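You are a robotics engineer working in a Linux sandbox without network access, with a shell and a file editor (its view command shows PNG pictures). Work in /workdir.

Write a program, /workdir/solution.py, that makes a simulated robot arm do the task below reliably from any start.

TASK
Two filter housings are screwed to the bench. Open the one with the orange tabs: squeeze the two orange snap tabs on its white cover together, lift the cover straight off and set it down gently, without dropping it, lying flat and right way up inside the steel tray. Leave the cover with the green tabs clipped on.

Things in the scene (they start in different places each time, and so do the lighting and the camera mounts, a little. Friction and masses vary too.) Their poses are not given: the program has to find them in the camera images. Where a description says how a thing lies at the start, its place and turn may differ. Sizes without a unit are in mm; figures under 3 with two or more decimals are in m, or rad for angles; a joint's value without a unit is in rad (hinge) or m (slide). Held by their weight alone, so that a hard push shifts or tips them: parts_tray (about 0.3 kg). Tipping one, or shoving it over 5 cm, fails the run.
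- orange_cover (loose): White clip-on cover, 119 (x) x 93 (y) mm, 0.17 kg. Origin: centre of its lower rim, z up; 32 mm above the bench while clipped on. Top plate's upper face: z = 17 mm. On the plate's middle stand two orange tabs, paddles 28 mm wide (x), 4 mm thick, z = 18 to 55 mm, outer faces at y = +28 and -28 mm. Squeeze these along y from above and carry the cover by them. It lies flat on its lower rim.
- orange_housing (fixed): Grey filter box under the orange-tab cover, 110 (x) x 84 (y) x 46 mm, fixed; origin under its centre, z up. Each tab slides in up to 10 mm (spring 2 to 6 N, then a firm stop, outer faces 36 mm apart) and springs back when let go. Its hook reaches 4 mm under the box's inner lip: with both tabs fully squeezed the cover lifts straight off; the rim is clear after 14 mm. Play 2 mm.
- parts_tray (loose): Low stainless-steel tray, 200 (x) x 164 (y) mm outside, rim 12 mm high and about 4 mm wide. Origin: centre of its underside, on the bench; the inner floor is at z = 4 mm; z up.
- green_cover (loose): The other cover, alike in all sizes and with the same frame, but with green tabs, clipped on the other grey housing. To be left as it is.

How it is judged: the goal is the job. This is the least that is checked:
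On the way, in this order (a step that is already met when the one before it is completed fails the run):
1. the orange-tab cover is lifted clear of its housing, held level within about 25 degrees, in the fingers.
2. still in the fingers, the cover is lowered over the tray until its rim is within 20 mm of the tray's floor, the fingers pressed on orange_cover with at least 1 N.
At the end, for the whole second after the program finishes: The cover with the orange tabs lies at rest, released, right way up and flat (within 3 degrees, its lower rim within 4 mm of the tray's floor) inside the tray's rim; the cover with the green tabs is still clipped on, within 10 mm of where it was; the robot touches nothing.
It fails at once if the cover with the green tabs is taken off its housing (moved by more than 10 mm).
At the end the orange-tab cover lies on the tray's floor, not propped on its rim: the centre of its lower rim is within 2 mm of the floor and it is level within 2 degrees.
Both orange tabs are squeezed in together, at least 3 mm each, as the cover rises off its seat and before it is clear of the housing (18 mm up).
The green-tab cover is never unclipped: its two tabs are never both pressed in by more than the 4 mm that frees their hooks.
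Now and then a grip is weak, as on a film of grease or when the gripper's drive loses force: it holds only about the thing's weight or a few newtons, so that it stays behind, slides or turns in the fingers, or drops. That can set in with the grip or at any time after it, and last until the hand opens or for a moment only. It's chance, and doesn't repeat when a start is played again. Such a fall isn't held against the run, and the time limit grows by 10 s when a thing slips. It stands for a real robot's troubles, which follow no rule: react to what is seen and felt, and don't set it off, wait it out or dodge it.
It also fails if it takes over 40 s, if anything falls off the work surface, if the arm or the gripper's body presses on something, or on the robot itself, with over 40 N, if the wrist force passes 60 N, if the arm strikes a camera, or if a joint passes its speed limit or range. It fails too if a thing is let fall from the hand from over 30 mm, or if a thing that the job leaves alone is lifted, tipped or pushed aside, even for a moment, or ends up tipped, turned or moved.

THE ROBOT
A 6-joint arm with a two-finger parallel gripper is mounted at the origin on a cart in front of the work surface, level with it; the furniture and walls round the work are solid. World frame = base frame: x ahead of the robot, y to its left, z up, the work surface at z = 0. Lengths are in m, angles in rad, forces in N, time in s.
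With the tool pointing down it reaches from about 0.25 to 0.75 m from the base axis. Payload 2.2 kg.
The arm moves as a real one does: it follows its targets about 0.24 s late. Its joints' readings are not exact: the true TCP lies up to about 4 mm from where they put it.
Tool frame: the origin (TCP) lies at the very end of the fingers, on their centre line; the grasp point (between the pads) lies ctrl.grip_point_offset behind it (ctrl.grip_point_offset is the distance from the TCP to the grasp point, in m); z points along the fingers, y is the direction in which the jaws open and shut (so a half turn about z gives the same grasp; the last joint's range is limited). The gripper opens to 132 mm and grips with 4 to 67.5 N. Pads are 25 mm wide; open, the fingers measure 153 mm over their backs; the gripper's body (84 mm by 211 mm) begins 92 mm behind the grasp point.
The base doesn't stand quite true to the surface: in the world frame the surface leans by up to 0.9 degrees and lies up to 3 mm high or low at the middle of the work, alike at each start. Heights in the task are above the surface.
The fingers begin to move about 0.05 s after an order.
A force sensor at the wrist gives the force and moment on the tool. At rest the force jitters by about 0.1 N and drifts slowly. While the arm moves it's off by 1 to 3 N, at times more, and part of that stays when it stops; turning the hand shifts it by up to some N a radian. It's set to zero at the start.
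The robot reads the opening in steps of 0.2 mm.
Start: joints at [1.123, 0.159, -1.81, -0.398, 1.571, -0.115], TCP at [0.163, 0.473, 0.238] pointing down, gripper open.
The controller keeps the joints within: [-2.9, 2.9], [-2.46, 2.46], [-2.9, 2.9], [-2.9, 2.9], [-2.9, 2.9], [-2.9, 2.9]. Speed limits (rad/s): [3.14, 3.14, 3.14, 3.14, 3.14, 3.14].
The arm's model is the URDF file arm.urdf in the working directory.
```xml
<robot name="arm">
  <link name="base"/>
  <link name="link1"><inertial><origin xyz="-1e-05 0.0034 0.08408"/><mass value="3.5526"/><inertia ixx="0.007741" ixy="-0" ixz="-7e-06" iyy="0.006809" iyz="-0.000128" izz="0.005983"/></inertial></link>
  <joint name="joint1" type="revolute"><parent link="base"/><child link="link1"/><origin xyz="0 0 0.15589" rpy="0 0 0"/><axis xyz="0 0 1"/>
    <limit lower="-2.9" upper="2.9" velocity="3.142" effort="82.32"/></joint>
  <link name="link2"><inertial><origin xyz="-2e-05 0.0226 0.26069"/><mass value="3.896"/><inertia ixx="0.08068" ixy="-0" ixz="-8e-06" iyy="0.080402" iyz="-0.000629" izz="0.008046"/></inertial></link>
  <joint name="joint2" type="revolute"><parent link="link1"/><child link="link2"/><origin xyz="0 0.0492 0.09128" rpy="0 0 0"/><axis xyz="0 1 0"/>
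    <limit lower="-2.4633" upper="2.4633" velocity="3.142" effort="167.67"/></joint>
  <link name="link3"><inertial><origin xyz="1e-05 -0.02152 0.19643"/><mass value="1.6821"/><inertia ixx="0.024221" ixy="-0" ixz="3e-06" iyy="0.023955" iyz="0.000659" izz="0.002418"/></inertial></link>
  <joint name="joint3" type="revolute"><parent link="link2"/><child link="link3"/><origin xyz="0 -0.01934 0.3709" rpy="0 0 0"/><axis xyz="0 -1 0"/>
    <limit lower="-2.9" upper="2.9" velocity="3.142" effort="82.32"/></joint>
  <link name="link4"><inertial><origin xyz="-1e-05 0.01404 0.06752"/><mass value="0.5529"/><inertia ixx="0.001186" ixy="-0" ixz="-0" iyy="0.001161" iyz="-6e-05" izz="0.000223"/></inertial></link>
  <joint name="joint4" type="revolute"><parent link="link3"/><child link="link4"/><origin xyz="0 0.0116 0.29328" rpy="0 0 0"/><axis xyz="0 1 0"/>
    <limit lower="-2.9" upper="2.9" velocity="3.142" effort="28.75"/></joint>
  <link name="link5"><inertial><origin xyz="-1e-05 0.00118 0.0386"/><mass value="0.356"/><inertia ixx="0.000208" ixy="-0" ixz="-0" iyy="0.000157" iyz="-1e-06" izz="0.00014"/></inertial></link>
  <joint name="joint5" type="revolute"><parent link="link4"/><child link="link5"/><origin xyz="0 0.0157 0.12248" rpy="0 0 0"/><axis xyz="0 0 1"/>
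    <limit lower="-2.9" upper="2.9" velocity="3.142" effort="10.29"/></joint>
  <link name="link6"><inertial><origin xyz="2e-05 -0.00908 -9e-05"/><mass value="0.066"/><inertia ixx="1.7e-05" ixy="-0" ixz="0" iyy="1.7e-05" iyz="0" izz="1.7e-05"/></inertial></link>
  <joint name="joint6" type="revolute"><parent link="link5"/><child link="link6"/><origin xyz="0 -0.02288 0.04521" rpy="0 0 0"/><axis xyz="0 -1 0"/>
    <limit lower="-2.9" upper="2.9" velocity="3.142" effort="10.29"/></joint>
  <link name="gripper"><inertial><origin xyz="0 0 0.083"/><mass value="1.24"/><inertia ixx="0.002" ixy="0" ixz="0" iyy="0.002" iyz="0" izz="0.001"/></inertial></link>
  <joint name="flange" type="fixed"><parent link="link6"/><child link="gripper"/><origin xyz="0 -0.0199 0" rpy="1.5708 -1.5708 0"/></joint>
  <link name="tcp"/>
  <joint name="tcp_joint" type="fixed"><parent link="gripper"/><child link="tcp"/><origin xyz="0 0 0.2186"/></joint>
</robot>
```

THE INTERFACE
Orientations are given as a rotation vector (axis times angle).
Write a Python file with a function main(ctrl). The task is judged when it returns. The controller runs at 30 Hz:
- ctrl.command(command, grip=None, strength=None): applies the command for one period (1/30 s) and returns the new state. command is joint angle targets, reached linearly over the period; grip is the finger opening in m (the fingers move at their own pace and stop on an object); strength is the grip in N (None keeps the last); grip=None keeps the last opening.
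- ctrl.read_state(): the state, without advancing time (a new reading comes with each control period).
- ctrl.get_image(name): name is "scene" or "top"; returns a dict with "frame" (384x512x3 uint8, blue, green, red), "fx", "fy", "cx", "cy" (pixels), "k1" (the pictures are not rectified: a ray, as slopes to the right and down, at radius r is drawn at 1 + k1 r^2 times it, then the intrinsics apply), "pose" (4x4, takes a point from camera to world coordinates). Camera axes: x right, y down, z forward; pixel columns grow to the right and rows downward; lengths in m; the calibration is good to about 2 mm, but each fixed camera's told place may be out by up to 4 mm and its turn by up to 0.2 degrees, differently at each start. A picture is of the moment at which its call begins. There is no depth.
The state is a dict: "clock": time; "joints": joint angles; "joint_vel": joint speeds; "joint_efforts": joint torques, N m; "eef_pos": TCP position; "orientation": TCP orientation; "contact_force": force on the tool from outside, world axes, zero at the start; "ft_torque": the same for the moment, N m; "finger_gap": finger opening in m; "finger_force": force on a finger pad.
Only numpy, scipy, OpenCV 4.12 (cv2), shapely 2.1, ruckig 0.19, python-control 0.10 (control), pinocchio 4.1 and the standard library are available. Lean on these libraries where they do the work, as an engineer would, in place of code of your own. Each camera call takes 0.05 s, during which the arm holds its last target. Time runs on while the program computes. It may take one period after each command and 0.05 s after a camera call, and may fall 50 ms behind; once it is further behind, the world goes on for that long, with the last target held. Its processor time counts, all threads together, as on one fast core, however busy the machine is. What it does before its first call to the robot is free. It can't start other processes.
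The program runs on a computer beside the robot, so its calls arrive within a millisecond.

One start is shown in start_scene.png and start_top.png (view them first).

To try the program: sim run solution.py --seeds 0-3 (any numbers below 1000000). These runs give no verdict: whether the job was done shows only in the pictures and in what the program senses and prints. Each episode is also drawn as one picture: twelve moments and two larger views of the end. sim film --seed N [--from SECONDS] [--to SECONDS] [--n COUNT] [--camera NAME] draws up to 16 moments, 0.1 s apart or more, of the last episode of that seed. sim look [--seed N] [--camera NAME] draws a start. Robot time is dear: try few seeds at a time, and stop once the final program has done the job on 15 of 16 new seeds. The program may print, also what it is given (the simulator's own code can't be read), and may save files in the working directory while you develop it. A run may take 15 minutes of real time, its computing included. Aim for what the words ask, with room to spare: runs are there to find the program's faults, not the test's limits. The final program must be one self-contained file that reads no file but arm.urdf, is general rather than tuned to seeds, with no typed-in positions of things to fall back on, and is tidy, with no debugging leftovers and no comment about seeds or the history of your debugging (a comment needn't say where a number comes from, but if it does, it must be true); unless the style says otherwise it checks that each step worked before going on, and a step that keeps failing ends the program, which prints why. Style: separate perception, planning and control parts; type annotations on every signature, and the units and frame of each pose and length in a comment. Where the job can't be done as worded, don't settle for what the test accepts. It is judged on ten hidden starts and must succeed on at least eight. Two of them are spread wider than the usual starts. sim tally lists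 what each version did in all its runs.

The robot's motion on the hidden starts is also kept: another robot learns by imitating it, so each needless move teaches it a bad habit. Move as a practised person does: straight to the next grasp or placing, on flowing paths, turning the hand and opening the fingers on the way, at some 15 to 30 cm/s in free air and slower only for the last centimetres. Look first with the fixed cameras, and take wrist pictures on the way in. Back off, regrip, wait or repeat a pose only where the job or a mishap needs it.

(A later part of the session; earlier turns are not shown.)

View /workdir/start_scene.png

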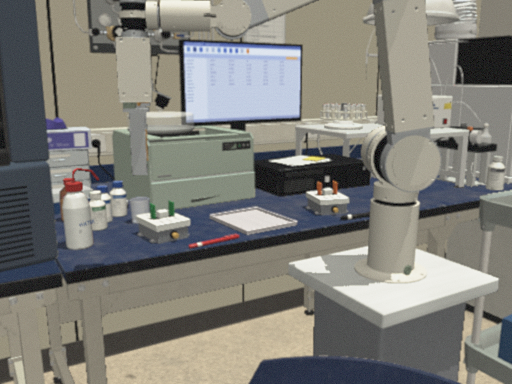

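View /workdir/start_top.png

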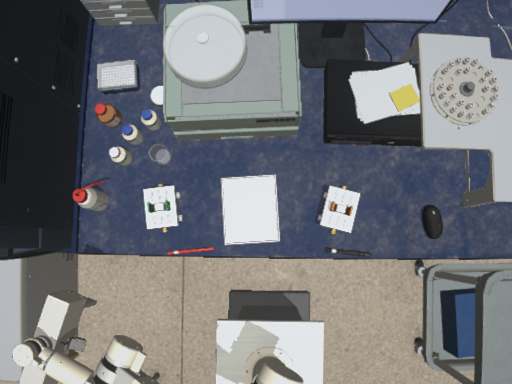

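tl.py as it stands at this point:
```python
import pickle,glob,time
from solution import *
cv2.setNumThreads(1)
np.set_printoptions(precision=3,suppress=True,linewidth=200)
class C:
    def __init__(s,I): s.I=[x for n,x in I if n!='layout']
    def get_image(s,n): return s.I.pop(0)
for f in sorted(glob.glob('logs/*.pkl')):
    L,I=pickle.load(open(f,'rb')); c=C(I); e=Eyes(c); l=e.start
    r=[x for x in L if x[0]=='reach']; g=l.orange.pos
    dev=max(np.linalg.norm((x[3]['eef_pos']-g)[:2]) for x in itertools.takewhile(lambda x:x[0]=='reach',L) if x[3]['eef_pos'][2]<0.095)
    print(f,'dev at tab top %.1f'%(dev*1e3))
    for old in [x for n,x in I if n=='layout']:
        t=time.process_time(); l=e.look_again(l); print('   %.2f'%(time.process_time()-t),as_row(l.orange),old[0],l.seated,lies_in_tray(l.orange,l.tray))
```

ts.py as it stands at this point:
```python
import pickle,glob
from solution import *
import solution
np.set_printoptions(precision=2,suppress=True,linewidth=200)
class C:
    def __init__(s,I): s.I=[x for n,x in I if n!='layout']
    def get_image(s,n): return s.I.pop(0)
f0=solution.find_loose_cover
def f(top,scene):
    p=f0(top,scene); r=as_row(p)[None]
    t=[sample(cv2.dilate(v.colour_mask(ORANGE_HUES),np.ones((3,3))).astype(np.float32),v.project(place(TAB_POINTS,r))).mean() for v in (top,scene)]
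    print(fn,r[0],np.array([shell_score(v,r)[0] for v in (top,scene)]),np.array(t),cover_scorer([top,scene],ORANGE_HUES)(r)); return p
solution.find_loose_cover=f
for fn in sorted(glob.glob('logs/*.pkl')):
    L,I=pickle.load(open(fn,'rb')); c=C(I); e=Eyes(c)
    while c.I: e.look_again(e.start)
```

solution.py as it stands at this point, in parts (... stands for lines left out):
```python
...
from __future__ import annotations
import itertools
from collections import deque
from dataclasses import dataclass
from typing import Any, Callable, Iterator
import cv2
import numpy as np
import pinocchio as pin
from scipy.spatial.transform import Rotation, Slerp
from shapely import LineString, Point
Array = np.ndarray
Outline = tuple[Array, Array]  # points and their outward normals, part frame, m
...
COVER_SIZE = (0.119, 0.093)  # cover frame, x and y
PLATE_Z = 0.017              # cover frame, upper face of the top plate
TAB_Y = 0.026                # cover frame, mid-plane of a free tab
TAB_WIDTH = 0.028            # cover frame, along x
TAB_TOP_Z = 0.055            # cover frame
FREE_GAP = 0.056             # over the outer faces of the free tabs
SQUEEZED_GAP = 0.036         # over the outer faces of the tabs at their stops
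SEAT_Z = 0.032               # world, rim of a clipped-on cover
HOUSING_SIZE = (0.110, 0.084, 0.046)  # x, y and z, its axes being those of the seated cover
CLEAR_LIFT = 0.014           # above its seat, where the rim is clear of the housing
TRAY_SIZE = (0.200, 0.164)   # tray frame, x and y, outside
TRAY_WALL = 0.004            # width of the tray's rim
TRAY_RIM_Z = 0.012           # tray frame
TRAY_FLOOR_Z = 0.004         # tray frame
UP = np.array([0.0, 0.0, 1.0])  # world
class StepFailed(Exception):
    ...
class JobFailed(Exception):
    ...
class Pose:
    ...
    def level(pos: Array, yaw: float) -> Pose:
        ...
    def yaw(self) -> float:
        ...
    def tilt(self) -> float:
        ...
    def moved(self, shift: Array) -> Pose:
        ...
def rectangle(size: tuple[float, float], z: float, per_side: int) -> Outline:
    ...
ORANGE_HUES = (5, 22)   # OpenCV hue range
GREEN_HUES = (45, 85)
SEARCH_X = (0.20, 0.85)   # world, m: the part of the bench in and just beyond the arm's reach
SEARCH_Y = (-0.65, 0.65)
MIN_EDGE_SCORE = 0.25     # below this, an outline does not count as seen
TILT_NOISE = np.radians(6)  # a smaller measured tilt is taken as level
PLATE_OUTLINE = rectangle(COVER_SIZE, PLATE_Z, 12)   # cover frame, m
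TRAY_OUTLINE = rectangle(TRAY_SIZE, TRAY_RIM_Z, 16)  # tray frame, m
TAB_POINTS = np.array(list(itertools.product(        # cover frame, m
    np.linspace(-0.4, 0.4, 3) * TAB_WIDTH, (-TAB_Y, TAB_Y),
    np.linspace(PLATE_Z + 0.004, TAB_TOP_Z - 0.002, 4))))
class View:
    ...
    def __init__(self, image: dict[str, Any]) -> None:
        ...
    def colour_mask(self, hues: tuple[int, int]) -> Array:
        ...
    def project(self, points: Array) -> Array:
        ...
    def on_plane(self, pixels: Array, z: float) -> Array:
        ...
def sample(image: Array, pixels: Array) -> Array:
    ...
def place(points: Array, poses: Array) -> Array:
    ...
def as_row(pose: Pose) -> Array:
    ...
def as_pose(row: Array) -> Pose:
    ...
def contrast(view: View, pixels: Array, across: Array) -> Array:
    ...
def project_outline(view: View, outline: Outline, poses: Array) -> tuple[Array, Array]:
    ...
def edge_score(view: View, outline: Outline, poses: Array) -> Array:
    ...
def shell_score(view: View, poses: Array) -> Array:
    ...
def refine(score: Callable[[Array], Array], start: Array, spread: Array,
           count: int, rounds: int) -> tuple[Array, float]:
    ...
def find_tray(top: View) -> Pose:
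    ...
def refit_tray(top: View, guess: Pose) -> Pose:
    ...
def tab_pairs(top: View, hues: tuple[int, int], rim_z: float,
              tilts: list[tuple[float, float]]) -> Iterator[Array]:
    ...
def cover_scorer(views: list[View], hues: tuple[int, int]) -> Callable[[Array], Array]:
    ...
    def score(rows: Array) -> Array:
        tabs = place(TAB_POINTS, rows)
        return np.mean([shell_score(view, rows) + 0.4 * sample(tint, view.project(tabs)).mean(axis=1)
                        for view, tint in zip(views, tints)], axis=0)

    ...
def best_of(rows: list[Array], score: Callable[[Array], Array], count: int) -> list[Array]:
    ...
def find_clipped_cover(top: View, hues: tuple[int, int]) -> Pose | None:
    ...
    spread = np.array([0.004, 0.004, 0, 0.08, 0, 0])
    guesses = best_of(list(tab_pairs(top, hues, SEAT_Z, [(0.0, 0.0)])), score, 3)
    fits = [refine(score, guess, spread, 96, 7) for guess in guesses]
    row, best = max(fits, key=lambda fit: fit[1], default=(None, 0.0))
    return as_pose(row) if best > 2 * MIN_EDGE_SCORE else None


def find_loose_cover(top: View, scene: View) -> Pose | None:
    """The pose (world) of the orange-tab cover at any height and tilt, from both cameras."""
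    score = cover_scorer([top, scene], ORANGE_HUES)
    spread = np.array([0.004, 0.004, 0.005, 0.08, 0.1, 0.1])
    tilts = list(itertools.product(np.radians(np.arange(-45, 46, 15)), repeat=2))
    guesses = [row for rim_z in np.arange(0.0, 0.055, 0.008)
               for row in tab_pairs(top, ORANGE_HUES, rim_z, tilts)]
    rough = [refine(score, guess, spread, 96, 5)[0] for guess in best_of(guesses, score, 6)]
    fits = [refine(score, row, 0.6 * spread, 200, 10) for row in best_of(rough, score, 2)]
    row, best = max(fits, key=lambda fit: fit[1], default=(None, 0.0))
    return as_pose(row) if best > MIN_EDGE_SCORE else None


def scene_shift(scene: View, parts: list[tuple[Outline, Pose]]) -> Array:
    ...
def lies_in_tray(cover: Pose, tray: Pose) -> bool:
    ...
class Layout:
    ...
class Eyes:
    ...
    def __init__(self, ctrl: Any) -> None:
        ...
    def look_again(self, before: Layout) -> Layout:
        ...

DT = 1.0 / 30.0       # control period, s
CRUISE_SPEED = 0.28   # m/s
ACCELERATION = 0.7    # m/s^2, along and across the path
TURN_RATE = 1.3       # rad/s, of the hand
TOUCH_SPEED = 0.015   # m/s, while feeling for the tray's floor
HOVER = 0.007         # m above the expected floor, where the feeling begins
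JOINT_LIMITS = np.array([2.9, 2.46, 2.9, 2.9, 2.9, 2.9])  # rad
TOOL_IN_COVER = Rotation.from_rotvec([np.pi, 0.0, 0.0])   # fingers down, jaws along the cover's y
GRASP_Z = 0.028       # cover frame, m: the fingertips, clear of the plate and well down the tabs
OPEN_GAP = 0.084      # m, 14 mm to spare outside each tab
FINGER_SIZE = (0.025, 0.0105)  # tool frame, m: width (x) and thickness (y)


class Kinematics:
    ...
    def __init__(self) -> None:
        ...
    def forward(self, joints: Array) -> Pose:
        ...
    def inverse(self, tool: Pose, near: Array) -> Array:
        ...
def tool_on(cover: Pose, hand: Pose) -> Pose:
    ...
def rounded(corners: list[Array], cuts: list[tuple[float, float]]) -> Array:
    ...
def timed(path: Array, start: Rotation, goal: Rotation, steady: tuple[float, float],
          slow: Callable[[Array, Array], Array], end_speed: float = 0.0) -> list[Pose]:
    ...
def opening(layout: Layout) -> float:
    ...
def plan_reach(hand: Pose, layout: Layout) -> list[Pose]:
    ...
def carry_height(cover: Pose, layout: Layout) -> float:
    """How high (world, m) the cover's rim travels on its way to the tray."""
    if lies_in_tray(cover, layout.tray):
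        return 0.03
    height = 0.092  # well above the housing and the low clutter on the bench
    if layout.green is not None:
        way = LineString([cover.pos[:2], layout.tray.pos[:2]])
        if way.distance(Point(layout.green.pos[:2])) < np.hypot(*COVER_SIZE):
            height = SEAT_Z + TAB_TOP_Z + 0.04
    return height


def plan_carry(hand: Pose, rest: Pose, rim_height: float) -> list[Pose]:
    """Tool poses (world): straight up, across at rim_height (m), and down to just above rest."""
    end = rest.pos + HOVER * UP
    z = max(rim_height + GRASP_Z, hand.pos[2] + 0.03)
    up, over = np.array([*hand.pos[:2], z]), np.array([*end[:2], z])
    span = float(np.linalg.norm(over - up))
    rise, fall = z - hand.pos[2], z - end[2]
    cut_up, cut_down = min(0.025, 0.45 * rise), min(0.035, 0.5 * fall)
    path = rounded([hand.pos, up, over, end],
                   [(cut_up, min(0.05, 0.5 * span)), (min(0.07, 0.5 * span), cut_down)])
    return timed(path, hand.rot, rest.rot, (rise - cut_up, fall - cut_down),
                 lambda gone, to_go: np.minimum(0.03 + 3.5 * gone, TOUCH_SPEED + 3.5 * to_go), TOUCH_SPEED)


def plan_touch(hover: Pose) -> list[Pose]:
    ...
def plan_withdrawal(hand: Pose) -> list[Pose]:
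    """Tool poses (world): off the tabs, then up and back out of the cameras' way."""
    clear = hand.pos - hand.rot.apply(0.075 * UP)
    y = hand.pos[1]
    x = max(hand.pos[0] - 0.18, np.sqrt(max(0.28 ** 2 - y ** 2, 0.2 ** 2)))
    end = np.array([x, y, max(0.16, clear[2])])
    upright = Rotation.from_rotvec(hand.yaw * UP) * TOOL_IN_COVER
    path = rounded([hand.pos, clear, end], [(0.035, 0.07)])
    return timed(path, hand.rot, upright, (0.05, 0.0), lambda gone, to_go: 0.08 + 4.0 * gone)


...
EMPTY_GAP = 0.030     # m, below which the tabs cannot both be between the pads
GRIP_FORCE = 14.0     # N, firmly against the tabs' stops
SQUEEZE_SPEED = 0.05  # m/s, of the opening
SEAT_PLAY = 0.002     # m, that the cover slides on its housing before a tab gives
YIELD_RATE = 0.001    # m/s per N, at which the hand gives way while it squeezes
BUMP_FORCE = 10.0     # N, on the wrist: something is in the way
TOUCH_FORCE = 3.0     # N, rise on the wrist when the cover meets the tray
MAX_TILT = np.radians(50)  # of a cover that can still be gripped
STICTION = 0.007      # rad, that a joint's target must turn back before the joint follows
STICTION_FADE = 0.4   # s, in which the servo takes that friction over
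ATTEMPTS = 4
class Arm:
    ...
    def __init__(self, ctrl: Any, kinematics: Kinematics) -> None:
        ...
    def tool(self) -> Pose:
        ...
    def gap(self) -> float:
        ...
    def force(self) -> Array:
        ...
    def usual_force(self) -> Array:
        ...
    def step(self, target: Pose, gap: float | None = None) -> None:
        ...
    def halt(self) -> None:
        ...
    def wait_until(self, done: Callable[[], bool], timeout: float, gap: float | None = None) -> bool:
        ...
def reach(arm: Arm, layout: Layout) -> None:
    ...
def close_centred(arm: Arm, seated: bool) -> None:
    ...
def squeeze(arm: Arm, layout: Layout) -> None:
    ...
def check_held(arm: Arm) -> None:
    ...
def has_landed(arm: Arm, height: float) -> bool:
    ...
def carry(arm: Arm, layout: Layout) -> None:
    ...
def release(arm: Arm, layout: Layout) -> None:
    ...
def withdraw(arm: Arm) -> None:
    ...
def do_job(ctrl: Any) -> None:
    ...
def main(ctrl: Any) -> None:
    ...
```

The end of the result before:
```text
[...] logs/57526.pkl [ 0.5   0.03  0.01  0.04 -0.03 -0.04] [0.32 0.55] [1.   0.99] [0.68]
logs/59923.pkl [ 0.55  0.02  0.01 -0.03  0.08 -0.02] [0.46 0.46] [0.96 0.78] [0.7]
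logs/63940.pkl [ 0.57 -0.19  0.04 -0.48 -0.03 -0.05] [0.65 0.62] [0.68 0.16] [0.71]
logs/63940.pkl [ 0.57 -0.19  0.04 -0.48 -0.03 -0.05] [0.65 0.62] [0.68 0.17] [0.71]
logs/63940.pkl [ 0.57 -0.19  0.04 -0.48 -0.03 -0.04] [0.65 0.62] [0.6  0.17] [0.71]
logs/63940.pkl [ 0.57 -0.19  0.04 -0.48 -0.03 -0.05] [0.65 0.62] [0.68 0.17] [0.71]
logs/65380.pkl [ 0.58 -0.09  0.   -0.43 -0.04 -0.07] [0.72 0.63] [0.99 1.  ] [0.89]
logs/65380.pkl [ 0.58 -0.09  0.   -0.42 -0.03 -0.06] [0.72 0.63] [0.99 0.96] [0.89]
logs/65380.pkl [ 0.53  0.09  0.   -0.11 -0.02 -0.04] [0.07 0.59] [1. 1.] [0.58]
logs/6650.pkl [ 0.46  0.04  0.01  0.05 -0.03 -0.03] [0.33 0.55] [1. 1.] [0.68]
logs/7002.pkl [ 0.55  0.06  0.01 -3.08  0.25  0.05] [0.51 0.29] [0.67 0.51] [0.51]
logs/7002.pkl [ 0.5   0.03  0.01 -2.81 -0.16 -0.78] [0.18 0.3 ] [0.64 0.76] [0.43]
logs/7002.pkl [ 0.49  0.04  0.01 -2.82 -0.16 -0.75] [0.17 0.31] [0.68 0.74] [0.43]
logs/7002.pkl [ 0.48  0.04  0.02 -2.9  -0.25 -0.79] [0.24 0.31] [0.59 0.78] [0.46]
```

```bash
cd /workdir; python - <<'E'
s=open('solution.py').read()
def rep(a,b):
    global s
    assert s.count(a)==1,a; s=s.replace(a,b)
rep('''def find_loose_cover(top: View, scene: View) -> Pose | None:
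    """The pose (world) of the orange-tab cover at any height and tilt, from both cameras."""''','''def shows_tabs(view: View, row: Array) -> bool:
    """Whether the picture is orange wherever a cover at this pose row has its tabs."""
    orange = cv2.dilate(view.colour_mask(ORANGE_HUES), np.ones((3, 3))).astype(np.float32)
    return bool(sample(orange, view.project(place(TAB_POINTS, row[None]))).mean() > 0.85)


def find_loose_cover(top: View, scene: View) -> Pose | None:
    """The pose (world) of the orange-tab cover from both cameras, if it lies with its tabs up."""''')
rep('''    return as_pose(row) if best > MIN_EDGE_SCORE else None
''','''    found = best > MIN_EDGE_SCORE and (shows_tabs(top, row) or shows_tabs(scene, row))
    return as_pose(row) if found else None
''')
rep('+ 0.4 * sample','+ 0.6 * sample')
rep('height = 0.092  # well above the housing and the low clutter on the bench','height = HOUSING_SIZE[2] + 0.028  # still clears the housing if the cover slides down the pads')
rep('min(0.025, 0.45 * rise)','min(0.025, 0.4 * rise)')
rep('''    x = max(hand.pos[0] - 0.18, np.sqrt(max(0.28 ** 2 - y ** 2, 0.2 ** 2)))
''','''    back = 0.18 + 0.07 * abs(np.sin(hand.yaw))  # the gripper's body is longest along the jaws
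    x = max(hand.pos[0] - back, np.sqrt(max(NEAREST_REACH ** 2 - y ** 2, 0.2 ** 2)))
''')
rep('JOINT_LIMITS =','NEAREST_REACH = 0.28  # m, from the base axis\nJOINT_LIMITS =')
open('solution.py','w').write(s)
E
python tl.py 2>&1 | grep -v dev | cut -c1-110 | tail -14; sed -i 's/    while c.I: e.look_again(e.start)/    while c.I:\n        try: print(fn,as_row(e.look_again(e.start).orange))\n        except JobFailed as x: print(fn,x)/; s/^solution.find_loose_cover=f//' ts.py; python ts.py | grep -c lost;  python ts.py | grep lost | cut -c1-16 | uniq -c; cat solution.py
mk(){ cat solution.py harness.txt fault.txt > dev.py; echo "DROPS=$1" >> dev.py; }
mk "[-0.026]"; sim run dev.py --seeds 16;  mk "[-0.032]"; sim run dev.py --seeds 17; mk "[0.012]"; sim run dev.py --seeds 18
```

```text
   0.35 [ 0.574 -0.115  0.027 -0.47  -0.031 -0.569] [ 0.574 -0.115  0.027 -0.469 -0.035 -0.566] False False
   0.32 [ 0.531  0.089  0.004 -0.111  0.     0.   ] [ 0.532  0.089  0.004 -0.087  0.     0.   ] False True
   0.32 [0.46  0.035 0.004 0.046 0.    0.   ] [0.46  0.035 0.005 0.052 0.    0.   ] False True
   0.32 [ 0.548  0.133  0.004 -3.006  0.     0.   ] [ 0.548  0.133  0.006 -3.006  0.     0.   ] False True
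   0.33 [ 0.551  0.015  0.004 -0.035  0.     0.   ] [ 0.551  0.014  0.004 -0.031  0.     0.   ] False True
   0.32 [ 0.496  0.18   0.025 -1.304  0.395  0.013] [ 0.496  0.18   0.025 -1.307  0.396  0.011] False False
   0.36 [ 0.526 -0.042  0.004 -3.056  0.     0.   ] [ 0.526 -0.042  0.004 -3.053  0.     0.   ] False True
Traceback (most recent call last):
  File "/workdir/tl.py", line 14, in <module>
    t=time.process_time(); l=e.look_again(l); print('   %.2f'%(time.process_time()-t),as_row(l.orange),old[0],
                             ~~~~~~~~~~~~^^^
  File "/workdir/solution.py", line 353, in look_again
    raise JobFailed("the cover with the orange tabs is lost from sight or has turned over")
solution.JobFailed: the cover with the orange tabs is lost from sight or has turned over
12
      4 logs/40312.pkl t
      4 logs/63940.pkl t
      4 logs/7002.pkl th
"""Unclip the orange-tab filter cover and lay it in the steel tray.

Units are m, rad, N and s. "World" is the robot's base frame (z up, the bench at z = 0).
The cover frame has its origin at the centre of the lower rim, with the tabs on its y axis.
The tray frame has its origin at the centre of the underside, with the long side along x.
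The tool frame has its origin at the TCP, z along the fingers and y along the jaws' travel.
"""
from __future__ import annotations

import itertools
from collections import deque
from dataclasses import dataclass
from typing import Any, Callable, Iterator

import cv2
import numpy as np
import pinocchio as pin
from scipy.spatial.transform import Rotation, Slerp
from shapely import LineString, Point

Array = np.ndarray
Outline = tuple[Array, Array]  # points and their outward normals, part frame, m

# ------------------------------------------------------------------ the parts (lengths in m)

COVER_SIZE = (0.119, 0.093)  # cover frame, x and y
PLATE_Z = 0.017              # cover frame, upper face of the top plate
TAB_Y = 0.026                # cover frame, mid-plane of a free tab
TAB_WIDTH = 0.028            # cover frame, along x
TAB_TOP_Z = 0.055            # cover frame
FREE_GAP = 0.056             # over the outer faces of the free tabs
SQUEEZED_GAP = 0.036         # over the outer faces of the tabs at their stops
SEAT_Z = 0.032               # world, rim of a clipped-on cover
HOUSING_SIZE = (0.110, 0.084, 0.046)  # x, y and z, its axes being those of the seated cover
CLEAR_LIFT = 0.014           # above its seat, where the rim is clear of the housing
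TRAY_SIZE = (0.200, 0.164)   # tray frame, x and y, outside
TRAY_WALL = 0.004            # width of the tray's rim
TRAY_RIM_Z = 0.012           # tray frame
TRAY_FLOOR_Z = 0.004         # tray frame

UP = np.array([0.0, 0.0, 1.0])  # world


class StepFailed(Exception):
    """A step did not work, but another attempt may."""


class JobFailed(Exception):
    """The job cannot go on."""


@dataclass(frozen=True)
class Pose:
    """A frame in the world: its origin (m) and its orientation."""

    pos: Array
    rot: Rotation

    @staticmethod
    def level(pos: Array, yaw: float) -> Pose:
        """An upright frame at pos (world, m), turned by yaw (rad) about world z."""
        return Pose(np.asarray(pos, float), Rotation.from_rotvec(yaw * UP))

    @property
    def yaw(self) -> float:
        """Heading of the frame's x axis about world z, rad."""
        x_axis = self.rot.as_matrix()[:, 0]
        return float(np.arctan2(x_axis[1], x_axis[0]))

    @property
    def tilt(self) -> float:
        """Angle between the frame's z axis and world z, rad."""
        return float(np.arccos(np.clip(self.rot.as_matrix()[2, 2], -1.0, 1.0)))

    def moved(self, shift: Array) -> Pose:
        """This pose displaced by shift (world, m)."""
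        return Pose(self.pos + shift, self.rot)


def rectangle(size: tuple[float, float], z: float, per_side: int) -> Outline:
    """Points on the sides of a centred rectangle, and their outward normals (part frame, m)."""
    along = np.linspace(-0.45, 0.45, per_side)[:, None]
    points, normals = [], []
    for normal in np.array([[1.0, 0, 0], [0, 1, 0], [-1, 0, 0], [0, -1, 0]]):
        points.append((normal / 2 + along * np.cross(UP, normal)) * [*size, 0.0] + z * UP)
        normals.append(np.tile(normal, (per_side, 1)))
    return np.vstack(points), np.vstack(normals)


# ------------------------------------------------------------------ perception

ORANGE_HUES = (5, 22)   # OpenCV hue range
GREEN_HUES = (45, 85)
SEARCH_X = (0.20, 0.85)   # world, m: the part of the bench in and just beyond the arm's reach
SEARCH_Y = (-0.65, 0.65)
MIN_EDGE_SCORE = 0.25     # below this, an outline does not count as seen
TILT_NOISE = np.radians(6)  # a smaller measured tilt is taken as level

PLATE_OUTLINE = rectangle(COVER_SIZE, PLATE_Z, 12)   # cover frame, m
TRAY_OUTLINE = rectangle(TRAY_SIZE, TRAY_RIM_Z, 16)  # tray frame, m
TAB_POINTS = np.array(list(itertools.product(        # cover frame, m
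    np.linspace(-0.4, 0.4, 3) * TAB_WIDTH, (-TAB_Y, TAB_Y),
    np.linspace(PLATE_Z + 0.004, TAB_TOP_Z - 0.002, 4))))


class View:
    """One picture with its camera model."""

    def __init__(self, image: dict[str, Any]) -> None:
        self.focal = np.array([image["fx"], image["fy"]])   # pixels
        self.centre = np.array([image["cx"], image["cy"]])  # pixels
        self.k1 = image["k1"]
        self.axes = image["pose"][:3, :3]    # camera to world
        self.origin = image["pose"][:3, 3]   # world, m
        self.hsv = cv2.cvtColor(image["frame"], cv2.COLOR_BGR2HSV)
        # The bench is dark blue, so the white and steel parts stand out best in red.
        self.light = cv2.GaussianBlur(image["frame"][..., 2].astype(np.float32), (0, 0), 0.6)

    def colour_mask(self, hues: tuple[int, int]) -> Array:
        """1 where the picture has a strong colour within hues, else 0."""
        return cv2.inRange(self.hsv, (hues[0], 95, 40), (hues[1], 255, 255)) // 255

    def project(self, points: Array) -> Array:
        """Pixels of points (world, m)."""
        local = (points - self.origin) @ self.axes
        slopes = local[..., :2] / local[..., 2:]
        bend = 1.0 + self.k1 * np.sum(slopes ** 2, axis=-1, keepdims=True)
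        return slopes * bend * self.focal + self.centre

    def on_plane(self, pixels: Array, z: float) -> Array:
        """Where the rays through pixels meet the level plane at z (world, m)."""
        drawn = slopes = (pixels - self.centre) / self.focal
        for _ in range(8):
            slopes = drawn / (1.0 + self.k1 * np.sum(slopes ** 2, axis=-1, keepdims=True))
        rays = np.column_stack([slopes, np.ones(len(slopes))]) @ self.axes.T
        return self.origin + rays * (z - self.origin[2]) / rays[:, 2:]


def sample(image: Array, pixels: Array) -> Array:
    """Interpolated image values at a 2-D array of pixels."""
    return cv2.remap(image, pixels.astype(np.float32), None, cv2.INTER_LINEAR)


def place(points: Array, poses: Array) -> Array:
    """Points (part frame, m) in the world for each row x, y, z (m), yaw, pitch, roll (rad)."""
    axes = Rotation.from_euler("ZYX", poses[:, 3:]).as_matrix()
    return points @ axes.transpose(0, 2, 1) + poses[:, None, :3]


def as_row(pose: Pose) -> Array:
    """World x, y, z (m), yaw, pitch, roll (rad) of a pose."""
    return np.concatenate([pose.pos, pose.rot.as_euler("ZYX")])


def as_pose(row: Array) -> Pose:
    """The pose of world x, y, z (m), yaw, pitch, roll (rad)."""
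    return Pose(row[:3], Rotation.from_euler("ZYX", row[3:]))


def contrast(view: View, pixels: Array, across: Array) -> Array:
    """How much lighter (-1..1) the picture is behind pixels than ahead, along unit vectors."""
    step = sample(view.light, pixels - across) - sample(view.light, pixels + across)
    return step / (np.abs(step) + 50.0)


def project_outline(view: View, outline: Outline, poses: Array) -> tuple[Array, Array]:
    """For each pose row, the outline's pixels and the unit vectors that point out of it."""
    points, normals = outline
    pixels = view.project(place(points, poses))
    along = view.project(place(points + 0.001 * np.cross(UP, normals), poses)) - pixels
    outward = along[..., ::-1] * [-1.0, 1.0]
    return pixels, outward / (np.linalg.norm(outward, axis=-1, keepdims=True) + 1e-9)


def edge_score(view: View, outline: Outline, poses: Array) -> Array:
    """For each pose row, how well the outline lies on an edge that is lighter inside (-1..1)."""
    return contrast(view, *project_outline(view, outline, poses)).mean(axis=1)


def shell_score(view: View, poses: Array) -> Array:
    """Like edge_score for a cover's plate, but with the lower rim too where the skirt shows."""
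    pixels, outward = project_outline(view, PLATE_OUTLINE, poses)
    rim = view.project(place(PLATE_OUTLINE[0] - PLATE_Z * UP, poses))
    skirt_shows = np.clip((np.sum((rim - pixels) * outward, axis=-1) - 1.0) / 2.0, 0.0, 1.0)
    upper, lower = contrast(view, pixels, outward), contrast(view, rim, outward)
    # The skirt may be lighter or darker than the plate, and than what it stands on.
    return np.mean(upper + skirt_shows * (0.6 * (np.abs(upper) + np.abs(lower)) - upper), axis=1)


def refine(score: Callable[[Array], Array], start: Array, spread: Array,
           count: int, rounds: int) -> tuple[Array, float]:
    """Maximise score around start by the cross-entropy method; returns the best row and score."""
    rng = np.random.default_rng(0)
    mean, cov = start, np.diag(spread ** 2)
    for _ in range(rounds):
        rows = rng.multivariate_normal(mean, cov, count, check_valid="ignore")
        elite = rows[np.argsort(score(rows))[-count // 8:]]
        cov = 0.25 * cov + 0.75 * (elite - mean).T @ (elite - mean) / len(elite)
        mean = elite.mean(axis=0)
    return mean, float(score(mean[None])[0])


def find_tray(top: View) -> Pose:
    """The tray's pose (world): a light rectangle of its size with dark bench around it."""
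    cell = 0.006  # m per cell of the bench map
    xs, ys = np.arange(*SEARCH_X, cell), np.arange(*SEARCH_Y, cell)
    grid = np.stack(np.meshgrid(xs, ys, [TRAY_RIM_Z], indexing="ij"), axis=-1)[:, :, 0]
    bench_map = sample(top.light, top.project(grid))
    dark = np.percentile(bench_map, 25)
    bench_map = np.clip((bench_map - dark) / max(1.5 * dark, 40.0), 0.0, 1.0).astype(np.float32)

    dx, dy = np.mgrid[-25:26, -25:26] * cell
    best = (-np.inf, np.zeros(6))
    for yaw in np.radians(np.arange(-90, 90, 6)):
        outside = np.maximum(np.abs(dx * np.cos(yaw) + dy * np.sin(yaw)) - TRAY_SIZE[0] / 2,
                             np.abs(dy * np.cos(yaw) - dx * np.sin(yaw)) - TRAY_SIZE[1] / 2)
        inner, ring = outside < 0, (outside >= 0) & (outside < 2.5 * cell)
        match = cv2.filter2D(bench_map, -1, inner / inner.sum() - ring / ring.sum())
        i, j = np.unravel_index(np.argmax(match), match.shape)
        if match[i, j] > best[0]:
            best = (match[i, j], np.array([xs[i], ys[j], 0.0, yaw, 0.0, 0.0]))
    return refit_tray(top, as_pose(best[1]))


def refit_tray(top: View, guess: Pose) -> Pose:
    """The tray's pose (world), from its edges near the guess."""
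    row, score = refine(lambda rows: edge_score(top, TRAY_OUTLINE, rows), as_row(guess),
                        np.array([0.005, 0.005, 0, 0.05, 0, 0]), 96, 7)
    if score < MIN_EDGE_SCORE:
        raise JobFailed("the tray is not to be seen")
    return as_pose(row)


def tab_pairs(top: View, hues: tuple[int, int], rim_z: float,
              tilts: list[tuple[float, float]]) -> Iterator[Array]:
    """Pose rows (world) of covers suggested by pairs of tab-sized spots.

    Each pair gives a row for every (pitch, roll) in tilts (rad), with the rim near rim_z (m).
    """
    middle = TAB_POINTS.mean(axis=0)  # cover frame, m
    _, _, stats, centroids = cv2.connectedComponentsWithStats(top.colour_mask(hues))
    area = stats[:, cv2.CC_STAT_AREA]
    spots = [p for p in top.on_plane(centroids[(area >= 4) & (area <= 200)], rim_z + middle[2])
             if SEARCH_X[0] < p[0] < SEARCH_X[1] and SEARCH_Y[0] < p[1] < SEARCH_Y[1]]
    for a, b in itertools.combinations(spots, 2):
        if abs(np.linalg.norm(a - b) - 2 * TAB_Y) < 0.02:
            for tilt in tilts:
                angles = [np.arctan2(a[1] - b[1], a[0] - b[0]) - np.pi / 2, *tilt]
                yield np.array([*(a + b) / 2 - Rotation.from_euler("ZYX", angles).apply(middle), *angles])


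def cover_scorer(views: list[View], hues: tuple[int, int]) -> Callable[[Array], Array]:
    """A score of cover pose rows: the white shell's edges and the tabs' colour, over all views."""
    tints = [cv2.GaussianBlur(v.colour_mask(hues).astype(np.float32), (0, 0), 1.0) for v in views]

    def score(rows: Array) -> Array:
        tabs = place(TAB_POINTS, rows)
        return np.mean([shell_score(view, rows) + 0.6 * sample(tint, view.project(tabs)).mean(axis=1)
                        for view, tint in zip(views, tints)], axis=0)

    return score


def best_of(rows: list[Array], score: Callable[[Array], Array], count: int) -> list[Array]:
    """The count pose rows that score highest."""
    return [rows[i] for i in np.argsort(-score(np.array(rows)))[:count]] if rows else []


def find_clipped_cover(top: View, hues: tuple[int, int]) -> Pose | None:
    """The pose (world) of the cover with tabs of these hues, taken to be on its housing."""
    score = cover_scorer([top], hues)
    spread = np.array([0.004, 0.004, 0, 0.08, 0, 0])
    guesses = best_of(list(tab_pairs(top, hues, SEAT_Z, [(0.0, 0.0)])), score, 3)
    fits = [refine(score, guess, spread, 96, 7) for guess in guesses]
    row, best = max(fits, key=lambda fit: fit[1], default=(None, 0.0))
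    return as_pose(row) if best > 2 * MIN_EDGE_SCORE else None


def shows_tabs(view: View, row: Array) -> bool:
    """Whether the picture is orange wherever a cover at this pose row has its tabs."""
    orange = cv2.dilate(view.colour_mask(ORANGE_HUES), np.ones((3, 3))).astype(np.float32)
    return bool(sample(orange, view.project(place(TAB_POINTS, row[None]))).mean() > 0.85)


def find_loose_cover(top: View, scene: View) -> Pose | None:
    """The pose (world) of the orange-tab cover from both cameras, if it lies with its tabs up."""
    score = cover_scorer([top, scene], ORANGE_HUES)
    spread = np.array([0.004, 0.004, 0.005, 0.08, 0.1, 0.1])
    tilts = list(itertools.product(np.radians(np.arange(-45, 46, 15)), repeat=2))
    guesses = [row for rim_z in np.arange(0.0, 0.055, 0.008)
               for row in tab_pairs(top, ORANGE_HUES, rim_z, tilts)]
    rough = [refine(score, guess, spread, 96, 5)[0] for guess in best_of(guesses, score, 6)]
< truncated lines 311-485 >
...     return OPEN_GAP
    for gap in (OPEN_GAP + 0.008, OPEN_GAP, OPEN_GAP - 0.006):
        backs = np.array(list(itertools.product(np.linspace(-0.5, 0.5, 5), (-0.5, 0.5), (1.0,))))
        backs *= [FINGER_SIZE[0], gap + 2 * FINGER_SIZE[1], GRASP_Z]  # cover frame
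        tips = layout.orange.pos + layout.orange.rot.apply(backs)
        by_housing = np.abs(layout.housing.rot.inv().apply(tips - layout.housing.pos))
        cramped = np.all(by_housing < np.array(HOUSING_SIZE) * [0.5, 0.5, 1.0] + 0.008, axis=1)
        if not cramped.any() and tips[:, 2].min() > TRAY_RIM_Z:
            return gap
    return OPEN_GAP - 0.01


def plan_reach(hand: Pose, layout: Layout) -> list[Pose]:
    """Tool poses (world) from hand to the orange tabs, coming in along the fingers."""
    grasp = tool_on(layout.orange, hand)
    above = grasp.pos - grasp.rot.apply(0.10 * UP)
    path = rounded([hand.pos, above, grasp.pos], [(0.12, 0.05)])
    pace = 1.0 if layout.seated else 0.55  # the pose of a fallen cover is less certain
    return timed(path, hand.rot, grasp.rot, (0.0, 0.06), lambda gone, to_go: pace * (0.05 + 2.5 * to_go))


def carry_height(cover: Pose, layout: Layout) -> float:
    """How high (world, m) the cover's rim travels on its way to the tray."""
    if lies_in_tray(cover, layout.tray):
        return 0.03
    height = HOUSING_SIZE[2] + 0.028  # still clears the housing if the cover slides down the pads
    if layout.green is not None:
        way = LineString([cover.pos[:2], layout.tray.pos[:2]])
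        if way.distance(Point(layout.green.pos[:2])) < np.hypot(*COVER_SIZE):
            height = SEAT_Z + TAB_TOP_Z + 0.04
    return height


def plan_carry(hand: Pose, rest: Pose, rim_height: float) -> list[Pose]:
    """Tool poses (world): straight up, across at rim_height (m), and down to just above rest."""
    end = rest.pos + HOVER * UP
    z = max(rim_height + GRASP_Z, hand.pos[2] + 0.03)
    up, over = np.array([*hand.pos[:2], z]), np.array([*end[:2], z])
    span = float(np.linalg.norm(over - up))
    rise, fall = z - hand.pos[2], z - end[2]
    cut_up, cut_down = min(0.025, 0.4 * rise), min(0.035, 0.5 * fall)
    path = rounded([hand.pos, up, over, end],
                   [(cut_up, min(0.05, 0.5 * span)), (min(0.07, 0.5 * span), cut_down)])
    return timed(path, hand.rot, rest.rot, (rise - cut_up, fall - cut_down),
                 lambda gone, to_go: np.minimum(0.03 + 3.5 * gone, TOUCH_SPEED + 3.5 * to_go), TOUCH_SPEED)


def plan_touch(hover: Pose) -> list[Pose]:
    """Tool poses (world) that creep down from hover, far enough to be sure of the tray's floor."""
    depths = np.arange(TOUCH_SPEED * DT, HOVER + 0.02, TOUCH_SPEED * DT)
    return [hover.moved(-depth * UP) for depth in depths]


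def plan_withdrawal(hand: Pose) -> list[Pose]:
    """Tool poses (world): off the tabs, then up and back out of the cameras' way."""
    clear = hand.pos - hand.rot.apply(0.075 * UP)
    y = hand.pos[1]
    back = 0.18 + 0.07 * abs(np.sin(hand.yaw))  # the gripper's body is longest along the jaws
    x = max(hand.pos[0] - back, np.sqrt(max(NEAREST_REACH ** 2 - y ** 2, 0.2 ** 2)))
    end = np.array([x, y, max(0.16, clear[2])])
    upright = Rotation.from_rotvec(hand.yaw * UP) * TOOL_IN_COVER
    path = rounded([hand.pos, clear, end], [(0.035, 0.07)])
    return timed(path, hand.rot, upright, (0.05, 0.0), lambda gone, to_go: 0.08 + 4.0 * gone)


# ------------------------------------------------------------------ control

EMPTY_GAP = 0.030     # m, below which the tabs cannot both be between the pads
GRIP_FORCE = 14.0     # N, firmly against the tabs' stops
SQUEEZE_SPEED = 0.05  # m/s, of the opening
SEAT_PLAY = 0.002     # m, that the cover slides on its housing before a tab gives
YIELD_RATE = 0.001    # m/s per N, at which the hand gives way while it squeezes
BUMP_FORCE = 10.0     # N, on the wrist: something is in the way
TOUCH_FORCE = 3.0     # N, rise on the wrist when the cover meets the tray
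MAX_TILT = np.radians(50)  # of a cover that can still be gripped
STICTION = 0.007      # rad, that a joint's target must turn back before the joint follows
STICTION_FADE = 0.4   # s, in which the servo takes that friction over
ATTEMPTS = 4


class Arm:
    """Drives the tool through poses (world) and keeps the recent readings."""

    def __init__(self, ctrl: Any, kinematics: Kinematics) -> None:
        self.ctrl = ctrl
        self.kinematics = kinematics
        self.state = ctrl.read_state()
        self.joints = np.array(self.state["joints"])   # rad, the last target
        self.target = kinematics.forward(self.joints)  # world, the last tool target
        self.heading = np.zeros(6)                     # each joint's last direction, -1..1
        self.lead = np.zeros(6)                        # rad, added to overcome stiction
        self.forces = deque([self.state["contact_force"]], maxlen=9)  # world, N
        self.pad_forces = deque([0.0], maxlen=3)       # N

    @property
    def tool(self) -> Pose:
        """The tool's measured pose (world)."""
        return self.kinematics.forward(np.array(self.state["joints"]))

    @property
    def gap(self) -> float:
        """The fingers' measured opening, m."""
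        return self.state["finger_gap"]

    @property
    def force(self) -> Array:
        """The force on the tool (world, N), with the sensor's wandering offset in it."""
        return self.state["contact_force"]

    @property
    def usual_force(self) -> Array:
        """The median force (world, N) of the last moments, to measure a sudden change from."""
        return np.median(self.forces, axis=0)

    def step(self, target: Pose, gap: float | None = None) -> None:
        """Head for a tool pose (world) and a finger opening (m) for one period."""
        joints = self.kinematics.inverse(target, self.joints)
        heading = np.clip(self.heading + (joints - self.joints) / 0.001, -1.0, 1.0)
        self.lead = self.lead * np.exp(-DT / STICTION_FADE) + (heading - self.heading) * STICTION / 2
        self.joints, self.target, self.heading = joints, target, heading
        self.state = self.ctrl.command(joints + self.lead, grip=gap, strength=GRIP_FORCE)
        self.forces.append(self.force)
        self.pad_forces.append(self.state["finger_force"])

    def halt(self) -> None:
        """Take back the distance by which the target leads the arm."""
        self.joints = np.array(self.state["joints"])
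        self.step(self.tool)

    def wait_until(self, done: Callable[[], bool], timeout: float, gap: float | None = None) -> bool:
        """Hold the target, with a finger opening (m), until done; False after timeout (s)."""
        for _ in range(round(timeout / DT)):
            self.step(self.target, gap)
            if done():
                return True
        return False


def reach(arm: Arm, layout: Layout) -> None:
    """Bring the open fingers down either side of the orange tabs."""
    if layout.orange.tilt > MAX_TILT:
        raise JobFailed("the cover lies too steeply to be gripped by its tabs")
    gap = opening(layout)
    for pose in plan_reach(arm.target, layout):
        arm.step(pose, gap)
        if np.linalg.norm(arm.force - arm.usual_force) > BUMP_FORCE:
            arm.halt()
            raise StepFailed("the fingers met something on the way to the tabs")


def close_centred(arm: Arm, seated: bool) -> None:
    """Close the fingers on the tabs, with the hand giving way so that it ends up between them."""
    jaw_axis = arm.target.rot.apply([0.0, 1.0, 0.0])  # world
    goal, gap, speed = arm.target.pos, arm.gap, SQUEEZE_SPEED
    unloaded = None  # world, N: the wrist's reading before a pad pressed
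    while gap > SQUEEZED_GAP - 0.003:
        gap -= speed * DT
        rest = goal - arm.target.pos
        arm.step(arm.target.moved(rest * min(1.0, 0.003 / (np.linalg.norm(rest) + 1e-9))), gap)
        if unloaded is not None:
            load = arm.force - unloaded
            goal = goal + (load - np.clip(load, -2.0, 2.0)) * YIELD_RATE * DT
        elif arm.pad_forces[-1] > 0.8:
            unloaded = arm.usual_force
            push = (arm.force - unloaded) @ jaw_axis
            if seated and abs(push) > 1.0:
                # One pad has pushed the cover to the end of its play, and its tab pushes back.
                off_centre = max(arm.gap - FREE_GAP, 0.0) / 2 + SEAT_PLAY
                goal = goal + np.sign(push) * off_centre * jaw_axis
                speed *= 0.6  # so that the hand is centred before a tab meets its stop


def squeeze(arm: Arm, layout: Layout) -> None:
    """Press both tabs in, gripping afresh if the grip is not firm or the hooks are not free."""
    widest = SQUEEZED_GAP + 0.002 if layout.seated else FREE_GAP - 0.008  # m
    for _ in range(3):
        close_centred(arm, layout.seated)
        firm = arm.wait_until(lambda: arm.gap < widest and arm.pad_forces[-1] > 0.7 * GRIP_FORCE,
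                              0.4, gap=0.0)
        if arm.gap < EMPTY_GAP:
            raise StepFailed("the fingers missed the tabs")
        if firm:
            return
        print(f"Mishap: a poor grip ({arm.gap * 1000:.1f} mm, {arm.pad_forces[-1]:.1f} N).")
        release(arm, layout)
    raise StepFailed("the tabs cannot be squeezed")


def check_held(arm: Arm) -> None:
    """Raise if the tabs are no longer between the pads."""
    if arm.gap < EMPTY_GAP or max(arm.pad_forces) < 0.1:
        raise StepFailed("the cover slipped out of the fingers")


def has_landed(arm: Arm, height: float) -> bool:
    """Whether the cover has just met the tray, at height (m) above where it should do so.

    The arm halts on a push to see if it lasts. Higher up the arm moves faster, the sensor is
    noisier and a mistake would drop the cover, so a clearer push is needed.
    """
    needed = TOUCH_FORCE if height < HOVER else 2 * TOUCH_FORCE
    carrying = arm.usual_force[2]
    if arm.force[2] - carrying < needed:
        return False
    arm.halt()
    return bool(arm.force[2] - carrying > needed / 2)


def carry(arm: Arm, layout: Layout) -> None:
    """Lift the squeezed cover, take it to the middle of the tray and lower it until it lands."""
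    rest = tool_on(layout.tray.moved(TRAY_FLOOR_Z * UP), arm.target)
    poses = plan_carry(arm.target, rest, carry_height(layout.orange, layout))
    summit = int(np.argmax([pose.pos[2] for pose in poses]))
    start_z = arm.tool.pos[2]
    for index, pose in enumerate(poses + plan_touch(poses[-1])):
        arm.step(pose)
        check_held(arm)
        tool = arm.tool
        if index <= summit and tool.pos[2] < start_z + CLEAR_LIFT and arm.force[2] < -1.5 * BUMP_FORCE:
            arm.halt()
            raise StepFailed("the cover is caught on its housing")
        # A cover that has slid down the pads lands early, by at most the length of tab they cover.
        may_land = index > summit and np.linalg.norm(tool.pos - rest.pos) < TAB_TOP_Z - GRASP_Z + HOVER
        if may_land and has_landed(arm, tool.pos[2] - rest.pos[2]):
            return
    raise StepFailed("the tray's floor was not felt")


def release(arm: Arm, layout: Layout) -> None:
    """Open the fingers until the tabs have sprung back and the pads are off them."""
    if not arm.wait_until(lambda: arm.gap > FREE_GAP + 0.008, 2.0, gap=opening(layout)):
        raise JobFailed("the fingers do not open")


def withdraw(arm: Arm) -> None:
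    """Take the open hand away, to where both cameras see the place it has left."""
    for pose in plan_withdrawal(arm.target):
        arm.step(pose)
    arm.wait_until(lambda: np.linalg.norm(arm.tool.pos - arm.target.pos) < 0.01, 0.5)


def do_job(ctrl: Any) -> None:
    """Move the cover to the tray; after a mishap, look where it is and take it from there."""
    arm = Arm(ctrl, Kinematics())
    eyes = Eyes(ctrl)
    layout = eyes.start
    for _ in range(ATTEMPTS):
        set_down = False
        try:
            reach(arm, layout)
            squeeze(arm, layout)
            carry(arm, layout)
            set_down = True
        except StepFailed as mishap:
            print(f"Mishap: {mishap}.")
        release(arm, layout)
        withdraw(arm)
        layout = eyes.look_again(layout)
        if set_down and lies_in_tray(layout.orange, layout.tray):
            return
    raise JobFailed(f"the cover was not set down in the tray in {ATTEMPTS} attempts")


def main(ctrl: Any) -> None:
    """Do the job, or print why it could not be done."""
    cv2.setNumThreads(1)
    try:
        do_job(ctrl)
        print("Done: the orange-tab cover lies in the tray.")
    except JobFailed as failure:
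        print(f"Stopped: {failure}.")
seed 16: ran (19.47 s, 0.5 s of it while the program computed)
  peaks (forces smoothed over 0.04 s; joint_speed as a share of its limit): {'wrist_N': 17.12, 'joint_speed': 0.27}
  printed:
    FAULT drop at -0.026 [ 0.518 -0.344  0.087]
    Mishap: the cover slipped out of the fingers.
    look: cover [ 0.519 -0.287  0.028 -0.288 -0.008 -0.656] tray [ 0.5    0.085 -0.032]
    look: cover [ 0.501  0.083  0.004 -0.032  0.     0.   ] tray [ 0.5    0.085 -0.031]
    Done: the orange-tab cover lies in the tray.
    log 1160 reach@0.1 F3 | close_centred@4.3 F5 | squeeze.w@5.6 F6 | carry@5.7 F6 | release.w@6.6 F2 | withdraw@6.6 F3 | withdraw.w@8.2 F2 | reach@8.7 F2 | close_centred@11.4 F18 | squeeze.w@12.6 F13 | carry@12.7 F11 | halt@16.1 F4 | release.w@16.2 F4 | withdraw@16.4 F2 | withdraw.w@17.8 F2
seed 16 drawn, picture: /workdir/pics/film_43_16.png
1 run
seed 17: ran (8.39 s, 0.36 s of it while the program computed)
  peaks (forces smoothed over 0.04 s; joint_speed as a share of its limit): {'wrist_N': 8.68, 'joint_speed': 0.24}
  printed:
    FAULT drop at -0.032 [0.537 0.216 0.094]
    Mishap: the cover slipped out of the fingers.
    Stopped: the cover with the orange tabs is lost from sight or has turned over.
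    log 45442 reach@0.3 F3 | close_centred@2.9 F11 | squeeze.w@4.2 F5 | carry@4.2 F4 | release.w@5.2 F1 | withdraw@5.3 F3 | withdraw.w@6.7 F1
seed 17 drawn, picture: /workdir/pics/film_44_17.png
1 run
seed 18: ran (18.52 s, 0.68 s of it while the program computed)
  peaks (forces smoothed over 0.04 s; joint_speed as a share of its limit): {'wrist_N': 19.74, 'joint_speed': 0.25}
  printed:
    FAULT drop at 0.012 [ 0.558 -0.23   0.098]
    Mishap: the cover slipped out of the fingers.
    look: cover [ 0.558 -0.172  0.028 -0.333  0.003 -0.631] tray [0.545 0.006 0.037]
    look: cover [0.549 0.01  0.004 0.034 0.    0.   ] tray [0.546 0.006 0.039]
    Done: the orange-tab cover lies in the tray.
    log 52372 reach@0.2 F2 | close_centred@4.1 F7 | squeeze.w@5.5 F1 | carry@5.5 F3 | release.w@6.6 F1 | withdraw@6.6 F3 | withdraw.w@8.1 F1 | reach@8.7 F2 | close_centred@11.3 F20 | squeeze.w@12.5 F10 | carry@12.6 F9 | halt@15.1 F4 | release.w@15.2 F3 | withdraw@15.3 F2 | withdraw.w@16.8 F1
seed 18 drawn, picture: /workdir/pics/film_45_18.png
1 run
```

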